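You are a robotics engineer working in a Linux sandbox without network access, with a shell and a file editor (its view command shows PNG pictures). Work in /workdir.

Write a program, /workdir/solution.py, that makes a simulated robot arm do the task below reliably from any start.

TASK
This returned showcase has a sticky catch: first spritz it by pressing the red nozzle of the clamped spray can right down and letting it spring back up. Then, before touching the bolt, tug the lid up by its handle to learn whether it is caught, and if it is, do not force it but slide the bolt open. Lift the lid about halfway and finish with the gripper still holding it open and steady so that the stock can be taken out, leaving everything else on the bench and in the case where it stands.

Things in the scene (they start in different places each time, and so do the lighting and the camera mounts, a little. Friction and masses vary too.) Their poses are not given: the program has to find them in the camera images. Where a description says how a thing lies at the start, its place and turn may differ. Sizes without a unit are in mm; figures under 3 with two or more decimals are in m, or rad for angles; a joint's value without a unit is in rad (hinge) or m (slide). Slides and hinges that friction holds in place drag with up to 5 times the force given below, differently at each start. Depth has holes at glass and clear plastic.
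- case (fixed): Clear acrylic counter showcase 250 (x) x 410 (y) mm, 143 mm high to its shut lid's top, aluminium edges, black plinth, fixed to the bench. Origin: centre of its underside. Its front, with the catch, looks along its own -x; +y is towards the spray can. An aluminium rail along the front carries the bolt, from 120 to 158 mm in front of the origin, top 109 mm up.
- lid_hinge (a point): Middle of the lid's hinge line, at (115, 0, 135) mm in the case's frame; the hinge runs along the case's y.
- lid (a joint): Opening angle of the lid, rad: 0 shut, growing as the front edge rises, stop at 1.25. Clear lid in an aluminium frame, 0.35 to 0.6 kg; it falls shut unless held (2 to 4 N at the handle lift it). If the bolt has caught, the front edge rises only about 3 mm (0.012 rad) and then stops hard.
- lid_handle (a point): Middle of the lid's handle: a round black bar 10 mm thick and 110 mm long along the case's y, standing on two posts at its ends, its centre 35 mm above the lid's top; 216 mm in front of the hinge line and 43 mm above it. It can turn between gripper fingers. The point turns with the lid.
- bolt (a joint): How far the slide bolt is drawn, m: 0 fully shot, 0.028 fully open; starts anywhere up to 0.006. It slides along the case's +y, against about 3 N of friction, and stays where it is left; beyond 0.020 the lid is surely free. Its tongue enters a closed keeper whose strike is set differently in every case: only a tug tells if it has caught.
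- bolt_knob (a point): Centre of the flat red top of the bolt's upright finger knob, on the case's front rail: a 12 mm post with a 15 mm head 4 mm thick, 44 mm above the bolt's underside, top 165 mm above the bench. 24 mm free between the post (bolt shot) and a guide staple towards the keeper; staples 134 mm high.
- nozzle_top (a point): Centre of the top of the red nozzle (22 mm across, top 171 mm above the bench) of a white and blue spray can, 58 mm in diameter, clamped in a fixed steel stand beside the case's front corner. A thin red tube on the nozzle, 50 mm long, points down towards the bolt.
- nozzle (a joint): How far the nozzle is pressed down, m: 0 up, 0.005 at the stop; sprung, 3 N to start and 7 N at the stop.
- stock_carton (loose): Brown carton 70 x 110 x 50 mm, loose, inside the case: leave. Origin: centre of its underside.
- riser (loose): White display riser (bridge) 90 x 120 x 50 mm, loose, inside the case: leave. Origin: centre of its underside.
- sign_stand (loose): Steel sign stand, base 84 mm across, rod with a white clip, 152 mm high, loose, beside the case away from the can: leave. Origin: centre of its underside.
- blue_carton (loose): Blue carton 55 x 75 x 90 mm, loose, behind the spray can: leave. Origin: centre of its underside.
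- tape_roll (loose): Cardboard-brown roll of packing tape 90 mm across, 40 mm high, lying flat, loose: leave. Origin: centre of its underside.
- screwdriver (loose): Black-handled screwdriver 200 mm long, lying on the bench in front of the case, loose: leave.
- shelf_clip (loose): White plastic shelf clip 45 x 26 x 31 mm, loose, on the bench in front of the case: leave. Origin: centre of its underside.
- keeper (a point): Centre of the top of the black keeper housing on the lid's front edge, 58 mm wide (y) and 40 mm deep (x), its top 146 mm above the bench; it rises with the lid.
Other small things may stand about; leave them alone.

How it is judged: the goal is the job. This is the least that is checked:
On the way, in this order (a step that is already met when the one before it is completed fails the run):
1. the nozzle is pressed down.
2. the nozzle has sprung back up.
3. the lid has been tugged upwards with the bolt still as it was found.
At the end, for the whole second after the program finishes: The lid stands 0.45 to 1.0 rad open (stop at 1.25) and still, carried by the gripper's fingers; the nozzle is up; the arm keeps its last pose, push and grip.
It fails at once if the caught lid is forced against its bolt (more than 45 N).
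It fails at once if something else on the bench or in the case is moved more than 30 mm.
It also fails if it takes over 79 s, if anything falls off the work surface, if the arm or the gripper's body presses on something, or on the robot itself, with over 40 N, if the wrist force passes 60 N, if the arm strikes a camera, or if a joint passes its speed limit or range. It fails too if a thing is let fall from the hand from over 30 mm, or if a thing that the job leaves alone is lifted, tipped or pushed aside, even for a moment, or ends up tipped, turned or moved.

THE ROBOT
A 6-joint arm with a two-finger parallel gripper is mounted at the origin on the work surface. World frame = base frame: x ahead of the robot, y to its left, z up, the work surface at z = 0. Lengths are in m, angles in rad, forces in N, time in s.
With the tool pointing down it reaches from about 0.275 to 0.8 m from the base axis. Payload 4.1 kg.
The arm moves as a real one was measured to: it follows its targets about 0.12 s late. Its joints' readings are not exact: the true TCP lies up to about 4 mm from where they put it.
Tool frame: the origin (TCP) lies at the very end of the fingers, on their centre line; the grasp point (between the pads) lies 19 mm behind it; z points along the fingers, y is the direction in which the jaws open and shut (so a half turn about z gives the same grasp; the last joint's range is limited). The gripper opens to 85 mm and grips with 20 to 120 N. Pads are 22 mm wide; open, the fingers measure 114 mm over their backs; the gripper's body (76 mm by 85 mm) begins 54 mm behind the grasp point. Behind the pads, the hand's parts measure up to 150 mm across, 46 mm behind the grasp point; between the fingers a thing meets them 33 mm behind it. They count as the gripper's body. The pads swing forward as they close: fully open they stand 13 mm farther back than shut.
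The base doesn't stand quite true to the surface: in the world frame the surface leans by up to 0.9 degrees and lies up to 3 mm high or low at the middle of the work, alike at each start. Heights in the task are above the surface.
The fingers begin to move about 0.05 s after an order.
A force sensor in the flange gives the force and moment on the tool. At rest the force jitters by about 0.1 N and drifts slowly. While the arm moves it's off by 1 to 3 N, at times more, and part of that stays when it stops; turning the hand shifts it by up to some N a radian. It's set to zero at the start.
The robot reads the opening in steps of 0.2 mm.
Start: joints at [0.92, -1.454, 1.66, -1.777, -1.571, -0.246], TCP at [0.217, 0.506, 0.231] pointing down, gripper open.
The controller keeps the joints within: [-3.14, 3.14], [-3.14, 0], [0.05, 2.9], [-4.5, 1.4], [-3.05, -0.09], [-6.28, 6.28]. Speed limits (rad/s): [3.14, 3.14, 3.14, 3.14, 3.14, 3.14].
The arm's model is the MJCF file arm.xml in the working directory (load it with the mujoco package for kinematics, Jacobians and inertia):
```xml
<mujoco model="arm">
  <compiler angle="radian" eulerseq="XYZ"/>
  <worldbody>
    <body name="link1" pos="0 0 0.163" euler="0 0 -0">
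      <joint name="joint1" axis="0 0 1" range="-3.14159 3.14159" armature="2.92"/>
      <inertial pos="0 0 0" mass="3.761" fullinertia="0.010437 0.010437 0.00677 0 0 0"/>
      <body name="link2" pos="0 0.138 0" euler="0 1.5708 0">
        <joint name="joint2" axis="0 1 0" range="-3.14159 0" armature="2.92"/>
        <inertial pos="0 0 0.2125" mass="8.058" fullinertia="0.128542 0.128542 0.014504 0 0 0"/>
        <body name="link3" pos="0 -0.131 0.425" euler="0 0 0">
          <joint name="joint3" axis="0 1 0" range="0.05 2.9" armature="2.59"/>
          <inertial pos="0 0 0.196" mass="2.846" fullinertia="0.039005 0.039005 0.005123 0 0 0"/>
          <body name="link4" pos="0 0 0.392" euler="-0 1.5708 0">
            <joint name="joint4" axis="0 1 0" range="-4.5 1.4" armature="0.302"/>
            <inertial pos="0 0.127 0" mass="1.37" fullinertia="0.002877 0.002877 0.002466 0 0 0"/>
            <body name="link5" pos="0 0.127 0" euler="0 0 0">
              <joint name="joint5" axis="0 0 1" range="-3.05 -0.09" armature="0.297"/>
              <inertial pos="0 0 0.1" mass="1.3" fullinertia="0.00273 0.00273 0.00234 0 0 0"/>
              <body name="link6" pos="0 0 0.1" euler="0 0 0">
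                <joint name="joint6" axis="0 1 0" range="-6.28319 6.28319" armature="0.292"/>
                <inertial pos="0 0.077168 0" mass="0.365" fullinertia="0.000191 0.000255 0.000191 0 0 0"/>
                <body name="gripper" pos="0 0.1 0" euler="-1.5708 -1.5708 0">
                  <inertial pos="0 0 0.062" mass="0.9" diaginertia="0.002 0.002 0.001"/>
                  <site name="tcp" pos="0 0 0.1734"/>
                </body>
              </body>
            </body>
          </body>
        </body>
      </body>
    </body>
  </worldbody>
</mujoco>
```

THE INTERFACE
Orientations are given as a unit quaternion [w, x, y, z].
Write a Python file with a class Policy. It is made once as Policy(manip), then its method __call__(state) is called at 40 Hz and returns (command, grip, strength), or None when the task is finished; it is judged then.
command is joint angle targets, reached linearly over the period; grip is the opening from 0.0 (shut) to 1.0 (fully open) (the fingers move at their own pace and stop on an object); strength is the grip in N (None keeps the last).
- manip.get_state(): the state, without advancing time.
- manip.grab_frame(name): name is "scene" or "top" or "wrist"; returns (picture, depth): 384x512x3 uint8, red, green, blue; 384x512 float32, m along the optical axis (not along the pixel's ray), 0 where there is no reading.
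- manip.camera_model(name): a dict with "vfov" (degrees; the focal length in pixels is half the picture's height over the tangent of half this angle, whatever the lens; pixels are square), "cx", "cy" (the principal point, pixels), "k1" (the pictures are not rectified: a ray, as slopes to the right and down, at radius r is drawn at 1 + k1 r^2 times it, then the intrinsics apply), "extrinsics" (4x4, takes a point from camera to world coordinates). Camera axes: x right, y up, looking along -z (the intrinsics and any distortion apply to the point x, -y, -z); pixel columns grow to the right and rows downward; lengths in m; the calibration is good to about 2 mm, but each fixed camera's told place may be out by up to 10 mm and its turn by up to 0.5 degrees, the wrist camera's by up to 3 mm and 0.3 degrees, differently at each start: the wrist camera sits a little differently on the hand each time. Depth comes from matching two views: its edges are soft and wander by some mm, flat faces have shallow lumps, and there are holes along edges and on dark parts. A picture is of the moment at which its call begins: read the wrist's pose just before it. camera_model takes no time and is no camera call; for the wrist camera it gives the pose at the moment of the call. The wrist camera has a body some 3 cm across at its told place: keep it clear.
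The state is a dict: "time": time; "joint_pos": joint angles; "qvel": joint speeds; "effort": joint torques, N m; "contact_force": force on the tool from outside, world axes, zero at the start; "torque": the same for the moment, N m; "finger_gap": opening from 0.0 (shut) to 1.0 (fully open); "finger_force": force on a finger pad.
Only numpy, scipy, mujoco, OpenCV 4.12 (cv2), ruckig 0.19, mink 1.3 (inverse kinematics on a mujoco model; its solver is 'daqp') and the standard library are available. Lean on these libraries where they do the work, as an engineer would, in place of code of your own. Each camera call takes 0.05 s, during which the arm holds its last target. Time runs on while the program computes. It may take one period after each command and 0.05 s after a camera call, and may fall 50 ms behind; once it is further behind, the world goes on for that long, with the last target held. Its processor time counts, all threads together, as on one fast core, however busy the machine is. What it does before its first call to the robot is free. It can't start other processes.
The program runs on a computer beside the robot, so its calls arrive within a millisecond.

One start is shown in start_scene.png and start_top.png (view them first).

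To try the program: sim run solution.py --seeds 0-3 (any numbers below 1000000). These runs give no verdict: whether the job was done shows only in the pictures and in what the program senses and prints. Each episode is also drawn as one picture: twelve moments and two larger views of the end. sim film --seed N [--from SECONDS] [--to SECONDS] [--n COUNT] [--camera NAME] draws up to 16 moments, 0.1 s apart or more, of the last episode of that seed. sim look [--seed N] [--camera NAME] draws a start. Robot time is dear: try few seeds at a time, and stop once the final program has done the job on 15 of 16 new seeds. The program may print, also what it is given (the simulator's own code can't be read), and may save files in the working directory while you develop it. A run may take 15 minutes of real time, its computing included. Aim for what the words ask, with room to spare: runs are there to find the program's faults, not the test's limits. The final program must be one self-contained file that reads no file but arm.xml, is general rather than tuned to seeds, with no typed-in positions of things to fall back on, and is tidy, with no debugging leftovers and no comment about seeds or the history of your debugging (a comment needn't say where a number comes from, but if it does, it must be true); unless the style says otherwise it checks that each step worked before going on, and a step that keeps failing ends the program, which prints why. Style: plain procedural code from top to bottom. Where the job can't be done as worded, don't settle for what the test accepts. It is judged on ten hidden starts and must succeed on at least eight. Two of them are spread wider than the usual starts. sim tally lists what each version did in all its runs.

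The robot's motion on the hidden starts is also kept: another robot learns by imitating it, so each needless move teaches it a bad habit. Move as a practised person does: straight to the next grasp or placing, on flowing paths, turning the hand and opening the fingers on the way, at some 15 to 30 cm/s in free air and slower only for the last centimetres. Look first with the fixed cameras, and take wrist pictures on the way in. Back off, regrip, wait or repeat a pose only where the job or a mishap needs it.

View /workdir/start_scene.png

View /workdir/start_top.png

```bash
cd /workdir; ls -la; sim --help; sim run --help; sim look --help; sim film --help; nproc; python -V
```

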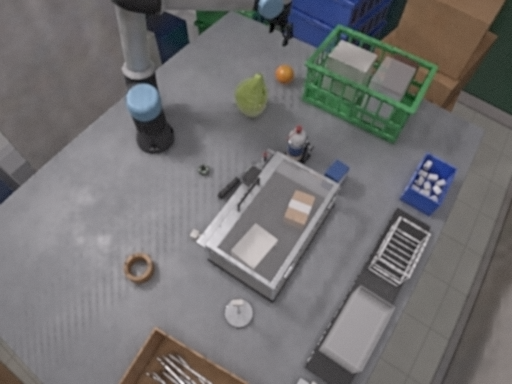

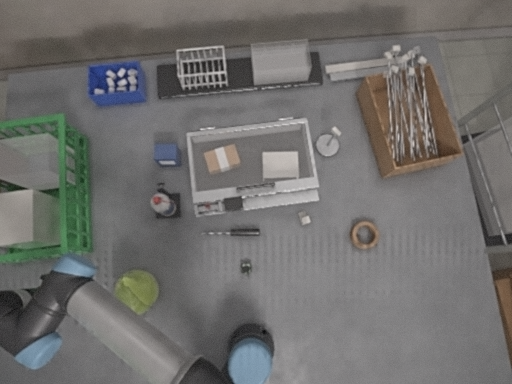

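```text
total 536
drwxr-xr-x  3 agent agent   4096 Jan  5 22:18 .
drwxr-xr-x 23 root  root    4096 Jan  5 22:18 ..
-rw-r--r--  1 agent agent   1908 Jan  1  1970 arm.xml
drwxr-xr-x  2 agent agent   4096 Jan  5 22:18 pics
-rw-r--r--  1 agent agent 257162 Jan  1  1970 start_scene.png
-rw-r--r--  1 agent agent 272970 Jan  1  1970 start_top.png
usage: sim [-h] {run,look,film,tally} ...

positional arguments:
  {run,look,film,tally}

options:
  -h, --help            show this help message and exit
usage: sim run [-h] [--seeds SEEDS] [--film] program

positional arguments:
  program

options:
  -h, --help     show this help message and exit
  --seeds SEEDS
  --film
usage: sim look [-h] [--seed SEED] [--camera CAMERA]

options:
  -h, --help       show this help message and exit
  --seed SEED
  --camera CAMERA
usage: sim film [-h] [--seed SEED] [--from START] [--to STOP] [--n N]
                [--camera CAMERA]

options:
  -h, --help       show this help message and exit
  --seed SEED
  --from START
  --to STOP
  --n N
  --camera CAMERA
4
Python 3.13.15
```

```bash
cd /workdir; mkdir -p data; cat > cap.py <<'E'
import numpy as np, pickle, os, time
class Policy:
    def __init__(s, m): s.m=m
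    def __call__(s, st):
        d={'state':st}
        for n in ('scene','top','wrist'):
            c=s.m.camera_model(n); d[n]=(c,)+tuple(s.m.grab_frame(n))
        fn='data/cap_%d.pkl'%time.time_ns()
        pickle.dump(d,open(fn,'wb')); print(fn)
        if len(os.listdir('data'))<3: print(st,{n:d[n][0] for n in ('scene','top','wrist')})
        return None
E
time sim run cap.py --seeds 0-7; ls pics data
```

```text
seed 0: ran (1.45 s)
  peaks (forces smoothed over 0.04 s; joint_speed as a share of its limit): {'wrist_N': 0.02, 'joint_speed': 0.0}
  printed:
    data/cap_1799187659977275263.pkl
seed 1: ran (1.45 s)
  peaks (forces smoothed over 0.04 s; joint_speed as a share of its limit): {'wrist_N': 0.02, 'joint_speed': 0.0}
  printed:
    data/cap_1799187659906658913.pkl
    {'time': 0.0, 'joint_pos': array([ 0.919896, -1.4535  ,  1.659996, -1.777308, -1.5708  , -0.246096]), 'qvel': array([-2.58858447e-04,  4.12757007e-04, -1.41449876e-03, -5.32376074e-05,
            1.31282840e-03,  6.61947661e-04]), 'effort': array([ -0.06060103, -27.63338295, -22.72088018,  -2.5596294 ,
             0.02967946,   0.02844985]), 'contact_force': array([0., 0., 0.]), 'torque': array([0.01139139, 0.00759382, 0.0042924 ]), 'finger_force': 0.0, 'finger_gap': 1.0008196721311475} {'scene': {'vfov': 55.99276090933733, 'cx': 251.7603024911513, 'cy': 191.80985199553882, 'k1': -0.10101960219356115, 'extrinsics': array([[ 0.83795615, -0.46674739,  0.28280093,  0.81536176],
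           [ 0.54573195,  0.71431146, -0.43810476, -0.53575119],
           [ 0.00247631,  0.52144608,  0.85328064,  1.09787692],
           [ 0.        ,  0.        ,  0.        ,  1.        ]])}, 'top': {'vfov': 56.08707330906458, 'cx': 252.58499311043326, 'cy': 186.40221194412175, 'k1': -0.03852272286642431, 'extrinsics': array([[-4.09385672e-02,  9.78455522e-01, -2.02358159e-01,
             2.58368597e-01],
           [-9.99127803e-01, -4.17562165e-02,  2.28604894e-04,
            -3.69614562e-02],
           [-8.22603140e-03,  2.02191022e-01,  9.79311556e-01,
             1.26671611e+00],
           [ 0.00000000e+00,  0.00000000e+00,  0.00000000e+00,
             1.00000000e+00]])}, 'wrist': {'vfov': 65.42270061534948, 'cx': 253.37141329588698, 'cy': 194.79375690764567, 'k1': -0.05392887977970603, 'extrinsics': array([[ 9.19175873e-01,  3.76514099e-01,  1.15554521e-01,
             2.44101010e-01],
           [-3.93847311e-01,  8.78651863e-01,  2.69917022e-01,
             5.74272069e-01],
           [ 9.53692282e-05, -2.93612052e-01,  9.55924659e-01,
             3.73450776e-01],
           [ 0.00000000e+00,  0.00000000e+00,  0.00000000e+00,
             1.00000000e+00]])}}
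seed 2: ran (1.45 s)
  peaks (forces smoothed over 0.04 s; joint_speed as a share of its limit): {'wrist_N': 0.02, 'joint_speed': 0.0}
  printed:
    data/cap_1799187660647181722.pkl
seed 3: ran (1.45 s)
  peaks (forces smoothed over 0.04 s; joint_speed as a share of its limit): {'wrist_N': 0.02, 'joint_speed': 0.0}
  printed:
    data/cap_1799187659883669016.pkl
    {'time': 0.0, 'joint_pos': array([ 0.919908, -1.4535  ,  1.659996, -1.777296, -1.570776, -0.246096]), 'qvel': array([-0.00057655,  0.00076774, -0.00035692,  0.00060706, -0.00010116,
           -0.00084533]), 'effort': array([-9.26999843e-02, -2.77055884e+01, -2.27440873e+01, -2.53048808e+00,
            1.31013444e-02, -4.39518917e-03]), 'contact_force': array([0., 0., 0.]), 'torque': array([-0.00896781,  0.00140461,  0.00683639]), 'finger_force': 0.0, 'finger_gap': 1.0008196721311475} {'scene': {'vfov': 55.99276090933733, 'cx': 251.7603024911513, 'cy': 191.80985199553882, 'k1': -0.10101960219356115, 'extrinsics': array([[ 0.82335632, -0.49140606,  0.28390922,  0.82947501],
           [ 0.56747558,  0.71944914, -0.40045524, -0.52057032],
           [-0.00747211,  0.4908289 ,  0.87122394,  1.12334802],
           [ 0.        ,  0.        ,  0.        ,  1.        ]])}, 'top': {'vfov': 56.08707330906458, 'cx': 252.58499311043326, 'cy': 186.40221194412175, 'k1': -0.03852272286642431, 'extrinsics': array([[ 2.32318184e-02,  9.85536396e-01, -1.67863916e-01,
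             2.85901575e-01],
           [-9.99729980e-01,  2.28180231e-02, -4.39375633e-03,
            -3.84325842e-02],
           [-4.99884087e-04,  1.67920664e-01,  9.85800386e-01,
             1.27647454e+00],
           [ 0.00000000e+00,  0.00000000e+00,  0.00000000e+00,
             1.00000000e+00]])}, 'wrist': {'vfov': 65.42270061534948, 'cx': 253.37141329588698, 'cy': 194.79375690764567, 'k1': -0.05392887977970603, 'extrinsics': array([[ 9.19175873e-01,  3.76514099e-01,  1.15554521e-01,
             2.44102783e-01],
           [-3.93847311e-01,  8.78651863e-01,  2.69917022e-01,
             5.74271842e-01],
           [ 9.53692282e-05, -2.93612052e-01,  9.55924659e-01,
             3.73451031e-01],
           [ 0.00000000e+00,  0.00000000e+00,  0.00000000e+00,
             1.00000000e+00]])}}
seed 4: ran (1.45 s)
  peaks (forces smoothed over 0.04 s; joint_speed as a share of its limit): {'wrist_N': 0.02, 'joint_speed': 0.0}
  printed:
    data/cap_1799187664717404614.pkl
seed 5: ran (1.45 s)
  peaks (forces smoothed over 0.04 s; joint_speed as a share of its limit): {'wrist_N': 0.02, 'joint_speed': 0.0}
  printed:
    data/cap_1799187664788097234.pkl
seed 6: ran (1.45 s)
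  peaks (forces smoothed over 0.04 s; joint_speed as a share of its limit): {'wrist_N': 0.02, 'joint_speed': 0.0}
  printed:
    data/cap_1799187664830535525.pkl
seed 7: ran (1.45 s)
  peaks (forces smoothed over 0.04 s; joint_speed as a share of its limit): {'wrist_N': 0.02, 'joint_speed': 0.0}
  printed:
    data/cap_1799187665522188099.pkl
8 run
data:
cap_1799187659883669016.pkl
cap_1799187659906658913.pkl
cap_1799187659977275263.pkl
cap_1799187660647181722.pkl
cap_1799187664717404614.pkl
cap_1799187664788097234.pkl
cap_1799187664830535525.pkl
cap_1799187665522188099.pkl

pics:

real	0m10.786s
user	0m0.026s
sys	0m0.009s
```

```bash
cd /workdir/data; i=0; for f in 59977275263 59906658913 60647181722 59883669016 64717404614 64788097234 64830535525 65522188099; do mv cap_*$f.pkl s$i.pkl; i=$((i+1)); done; cd ..
cat > v.py <<'E'
import pickle,cv2,numpy as np
D=[pickle.load(open(f'data/s{i}.pkl','rb')) for i in range(8)]
for n in ('top','scene'):
    im=[d[n][1][...,::-1] for d in D]+[D[0]['wrist'][1][...,::-1]]
    cv2.imwrite(f'pics/all_{n}.png',np.vstack([np.hstack(im[i:i+3]) for i in (0,3,6)]))
d=D[0];rows=[]
for n,(x,y) in (('top',(140,100)),('scene',(170,110))):
    z=d[n][2];c=cv2.applyColorMap(np.clip((z-1.05)/.35*255,0,255).astype('u1'),cv2.COLORMAP_JET);c[z==0]=0
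    rows.append(np.hstack([cv2.resize(a[y:y+150,x:x+200],None,fx=4,fy=4,interpolation=cv2.INTER_NEAREST) for a in (d[n][1][...,::-1],c)]))
cv2.imwrite('pics/z.png',np.vstack(rows))
E
python v.py
```

View /workdir/pics/all_top.png

View /workdir/pics/all_scene.png

View /workdir/pics/z.png

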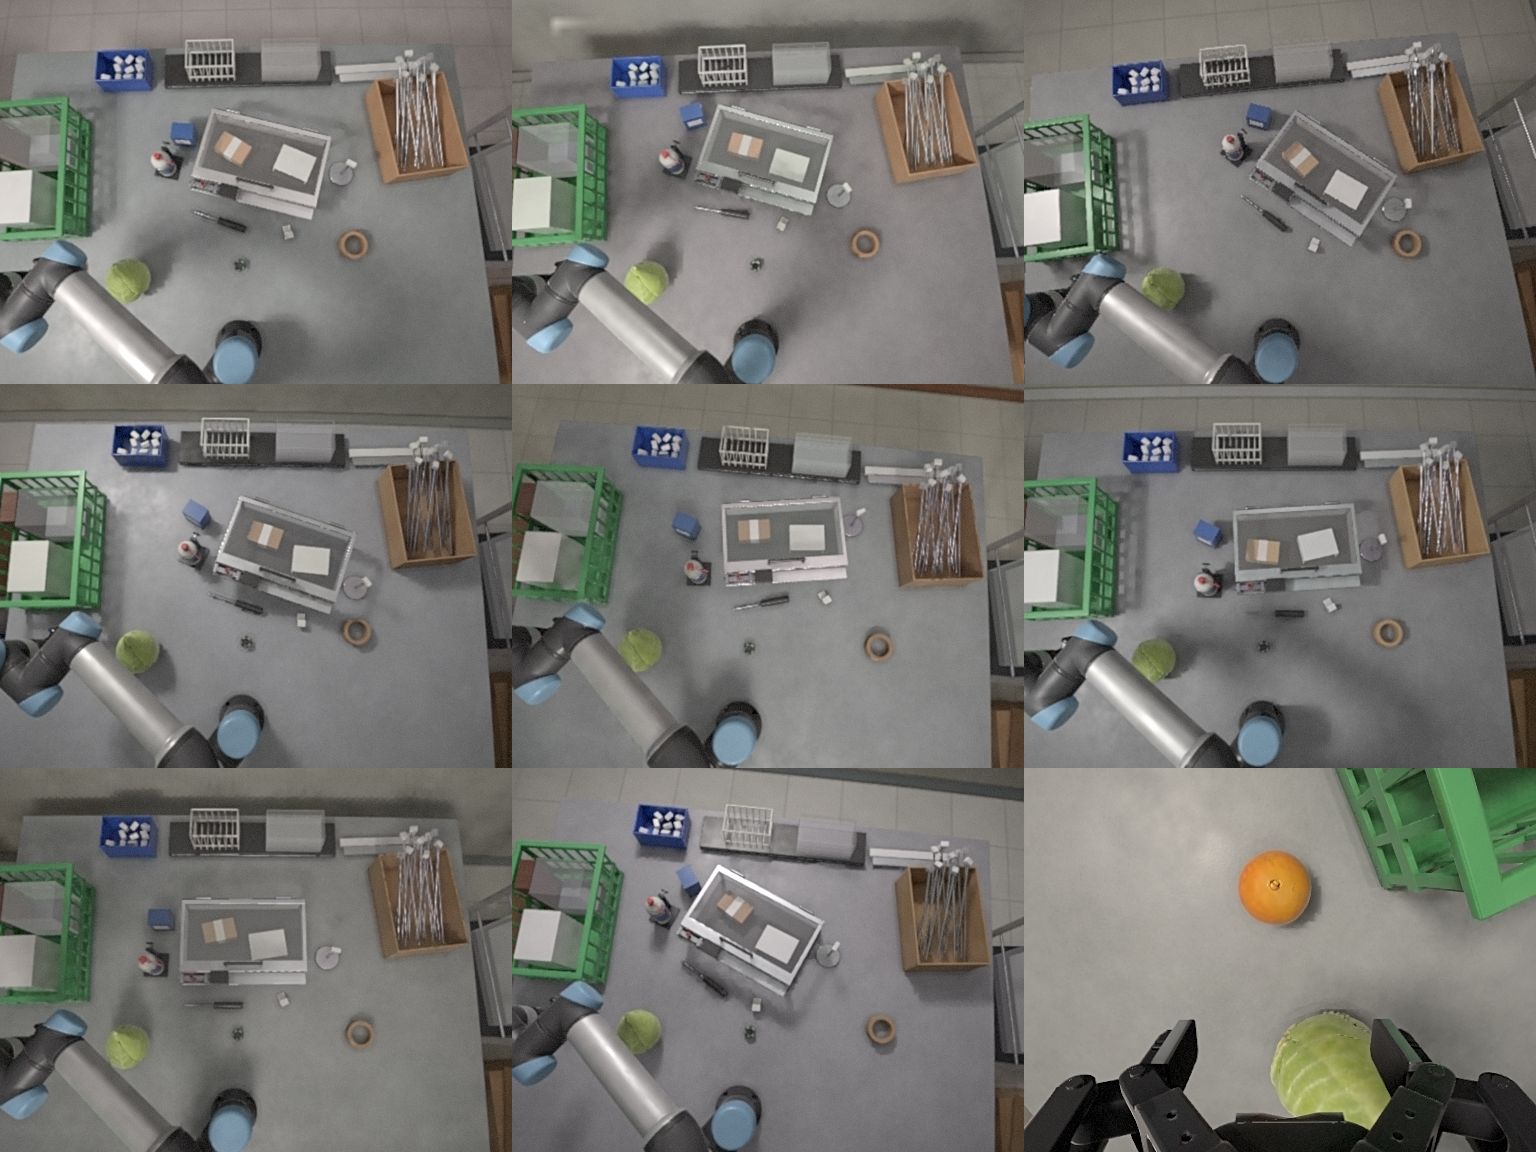

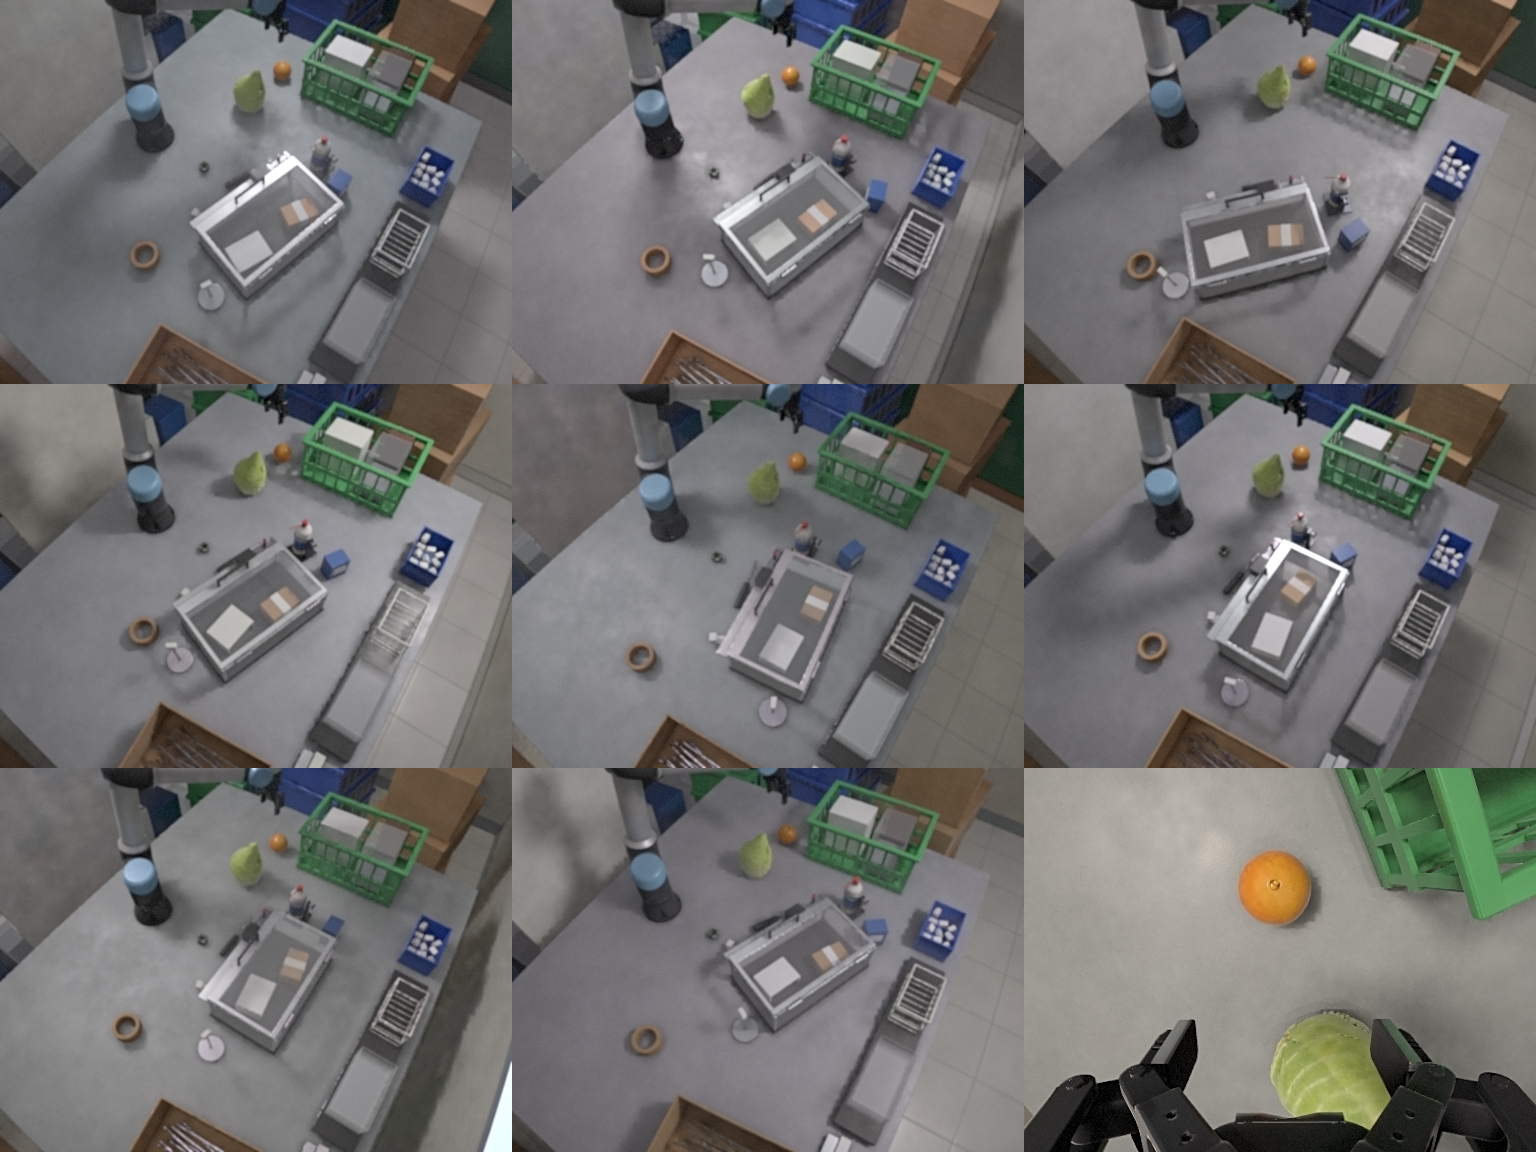

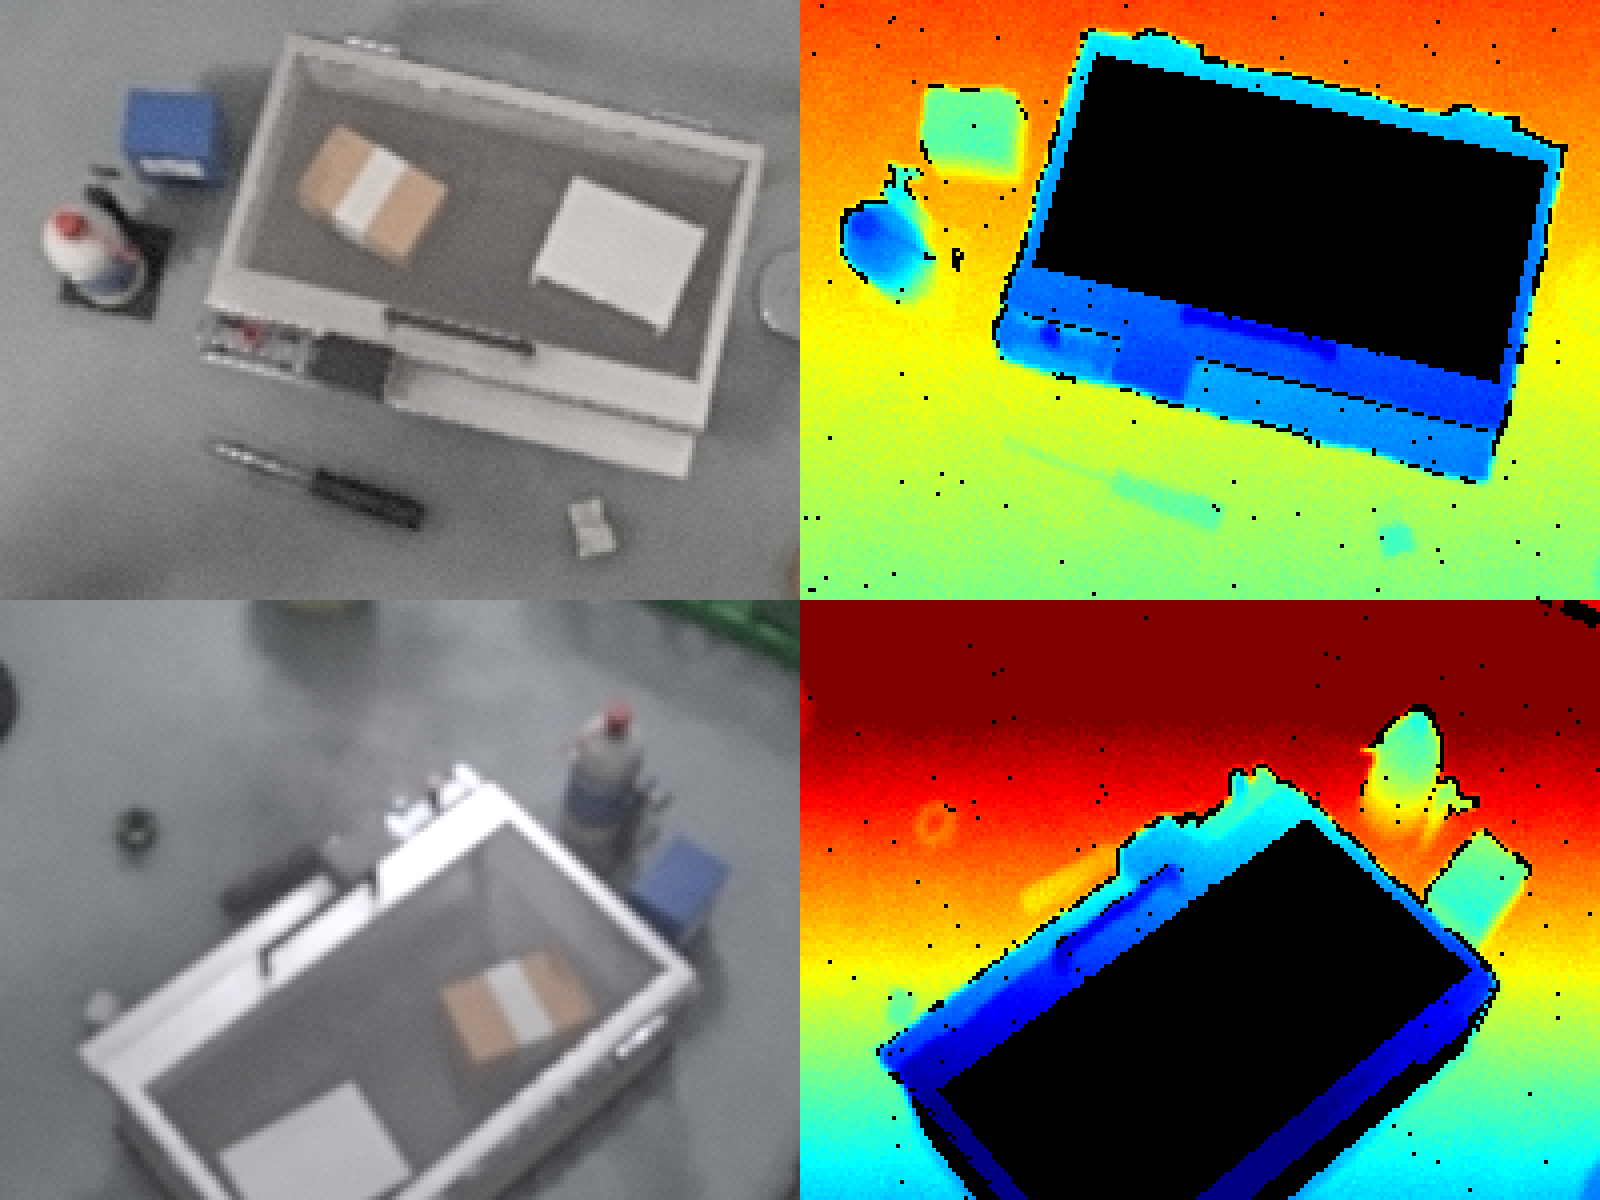

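```bash
cd /workdir; cat > p.py <<'E'
import pickle,cv2,numpy as np
np.set_printoptions(precision=4,suppress=True,linewidth=160)
def rays(cam,u,v):
    f=192/np.tan(np.radians(cam['vfov'])/2)
    xd=(u-cam['cx'])/f; yd=(v-cam['cy'])/f
    rd2=xd*xd+yd*yd; s=np.ones_like(rd2)
    for _ in range(6): s=1/(1+cam['k1']*rd2*s*s)
    return np.stack([xd*s,-yd*s,-np.ones_like(s)],-1)@cam['extrinsics'][:3,:3].T
V,U=np.mgrid[:384,:512].astype(float)
def cloud(cam,z):
    r=rays(cam,U,V); return cam['extrinsics'][:3,3]+r*z[...,None],r
def plane(P,z):
    p=P[::4,::4][z[::4,::4]>0]; p=p[(abs(p[:,2])<.04)&(np.hypot(p[:,0],p[:,1])<.9)]
    A=np.c_[p[:,:2],np.ones(len(p))];k=np.ones(len(p),bool)
    for t in (.02,.01,.006,.005):
        c=np.linalg.lstsq(A[k],p[k,2],rcond=None)[0];k=abs(A@c-p[:,2])<t
    return c
if __name__=='__main__':
  ims=[]
  for i in range(8):
    d=pickle.load(open(f'data/s{i}.pkl','rb'))
    for n in ('top','scene'):
        cam,im,z=d[n];P,r=cloud(cam,z);c=plane(P,z);nn=np.array([-c[0],-c[1],1]);H=P@nn-c[2]
        o=cam['extrinsics'][:3,3]
        Q=o+r*((.143+c[2]-o@nn)/(r@nn))[...,None]
        m=cv2.morphologyEx((z==0).astype('u1'),cv2.MORPH_OPEN,np.ones((3,3)))
        N,L,S,_=cv2.connectedComponentsWithStats(m,connectivity=4);k=1+S[1:,4].argmax()
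        (cx,cy),(w,h),a=cv2.minAreaRect(Q[L==k][:,:2].astype('f4'))
        if w>h:w,h,a=h,w,a+90
        a=(a+90)%180-90;t=np.radians(a);R=np.array([[np.cos(t),-np.sin(t)],[np.sin(t),np.cos(t)]])
        C=(P[...,:2]-[cx,cy])@R
        f=im.astype(float);red=(f[...,0]>1.35*f[...,1:].max(-1))&(H>.15)&(H<.19)&(z>0)
        N,L,S,_=cv2.connectedComponentsWithStats(red.astype('u1'))
        hm=(H>.17)&(abs(C[...,1])<.08)&(abs(C[...,0])<.15)&(z>0)
        print(i,n,c,np.array([cx,cy,w,h,a]),'handle',C[hm].mean(0),np.median(H[hm]).round(4),[(S[k,4].item(),np.r_[C[L==k].mean(0),H[L==k].mean()]) for k in range(1,N) if np.abs(C[L==k].mean(0)).max()<.4])
E
python p.py; python - <<'E'
import mujoco,numpy as np,pickle
np.set_printoptions(precision=4,suppress=True)
m=mujoco.MjModel.from_xml_path('/workdir/arm.xml');d=mujoco.MjData(m)
D=pickle.load(open('/workdir/data/s0.pkl','rb'));d.qpos[:]=D['state']['joint_pos'];mujoco.mj_forward(m,d)
T=np.eye(4);T[:3,:3]=d.site_xmat[0].reshape(3,3);T[:3,3]=d.site_xpos[0];print(T);print(np.linalg.inv(T)@D['wrist'][0]['extrinsics'])
import sys;sys.path.insert(0,'/workdir');from p import *
for i in range(8):
  D=pickle.load(open(f'/workdir/data/s{i}.pkl','rb'));cam,im,z=D['wrist'];P,r=cloud(cam,z);print(plane(P,z),z[z>0].min())
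c=cv2.applyColorMap(np.clip(z/.5*255,0,255).astype('u1'),cv2.COLORMAP_JET);c[z==0]=0
cv2.imwrite('/workdir/pics/z.png',np.hstack([im[...,::-1],c]))
E
```

View /workdir/pics/z.png

```text
0 top [-0.0047 -0.0021  0.0073] [  0.6057  -0.0915   0.1848   0.3756 -16.109 ] handle [-0.106   0.0017] 0.1773 [(39, array([-0.0968,  0.3146,  0.1648])), (9, array([-0.1439,  0.1551,  0.1644]))]
0 scene [-0.0092  0.0024  0.0223] [  0.5949  -0.0937   0.1867   0.3758 -16.0098] handle [-0.1075  0.0011] 0.1767 [(9, array([-0.091 ,  0.3106,  0.1669]))]
1 top [-0.0053  0.004  -0.0021] [  0.6162  -0.0455   0.1851   0.3765 -18.7257] handle [-0.1068 -0.0017] 0.1782 [(37, array([-0.1122,  0.3046,  0.1643])), (5, array([-0.145 ,  0.1522,  0.1645]))]
1 scene [-0.0012  0.0009  0.0002] [  0.6255  -0.0586   0.1857   0.3764 -18.7524] handle [-0.1091  0.0031] 0.1773 [(26, array([-0.1095,  0.303 ,  0.1643]))]
2 top [ 0.0007 -0.0021  0.007 ] [  0.5438  -0.223    0.185    0.3767 -40.8521] handle [-0.1073 -0.0003] 0.1775 [(32, array([-0.1031,  0.3118,  0.1648])), (4, array([-0.1436,  0.1565,  0.16  ]))]
2 scene [-0.0026  0.0046  0.0024] [  0.5324  -0.2158   0.1864   0.375  -40.8431] handle [-0.1093  0.0005] 0.1779 [(21, array([-0.0984,  0.3096,  0.1676]))]
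3 top [-0.0047 -0.0089  0.0068] [  0.5648  -0.1429   0.1864   0.3765 -18.0312] handle [-0.1068  0.    ] 0.1778 [(34, array([-0.1194,  0.303 ,  0.1649])), (1, array([-0.1456,  0.1551,  0.1616]))]
3 scene [-0.0006 -0.0062 -0.0031] [  0.5632  -0.1366   0.1851   0.377  -17.7798] handle [-0.1085  0.0012] 0.1769 [(21, array([-0.1167,  0.3027,  0.1625]))]
4 top [-0.0064 -0.0029  0.001 ] [ 0.6317 -0.0853  0.1842  0.3746  8.9284] handle [-0.1065 -0.0021] 0.1786 [(38, array([-0.1037,  0.3017,  0.1661])), (4, array([-0.1434,  0.155 ,  0.1637]))]
4 scene [-0.0076 -0.0028  0.0099] [ 0.6314 -0.0835  0.1878  0.3781  9.6567] handle [-0.1075  0.0015] 0.1779 [(24, array([-0.1023,  0.3011,  0.1649]))]
5 top [-0.0034 -0.0031  0.0018] [ 0.5912 -0.1161  0.1843  0.3749  2.8836] handle [-0.1061  0.0016] 0.1773 [(35, array([-0.119 ,  0.3008,  0.1661])), (6, array([-0.144 ,  0.1561,  0.1627]))]
5 scene [-0.0065 -0.007   0.0053] [ 0.592  -0.12    0.1856  0.3769  3.5987] handle [-0.1072 -0.0007] 0.1777 [(5, array([-0.1153,  0.2961,  0.1636]))]
6 top [-0.0019 -0.0098  0.0035] [ 0.5736 -0.0268  0.1839  0.3759  0.8137] handle [-0.1063 -0.0033] 0.177 [(37, array([-0.093 ,  0.3081,  0.1654])), (6, array([-0.1447,  0.1569,  0.1651]))]
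6 scene [ 0.0005 -0.0028  0.0033] [ 0.5785 -0.0231  0.1858  0.3765  1.0823] handle [-0.1085 -0.0015] 0.1765 [(24, array([-0.0904,  0.3107,  0.1644]))]
7 top [ 0.003  -0.0043  0.0012] [  0.5986   0.016    0.1844   0.3754 -22.9889] handle [-0.1079 -0.0003] 0.1778 [(38, array([-0.1136,  0.314 ,  0.1659]))]
7 scene [-0.0076 -0.0011  0.0056] [  0.5958   0.0222   0.1859   0.3784 -23.6249] handle [-0.1094  0.0011] 0.1781 [(25, array([-0.1111,  0.3123,  0.1647]))]
[[ 0.3938  0.9192 -0.      0.2166]
 [ 0.9192 -0.3938 -0.      0.5055]
 [-0.      0.     -1.      0.2313]
 [ 0.      0.      0.      1.    ]]
[[-0.      0.9559  0.2936  0.074 ]
 [ 1.      0.0001 -0.0001 -0.0018]
 [-0.0001  0.2936 -0.9559 -0.1422]
 [ 0.      0.      0.      1.    ]]
[-0.008  -0.0069  0.0047] 0.061070476
[-0.0049 -0.0082  0.0026] 0.060667384
[-0.0011 -0.0082  0.002 ] 0.061776765
[-0.0066 -0.0082  0.0041] 0.05943523
[-0.005  -0.0086  0.0011] 0.058481272
[-0.0032 -0.0079  0.0023] 0.05691135
[-0.005  -0.0084  0.0066] 0.058783077
[-0.0042 -0.0109  0.0046] 0.0593578
```

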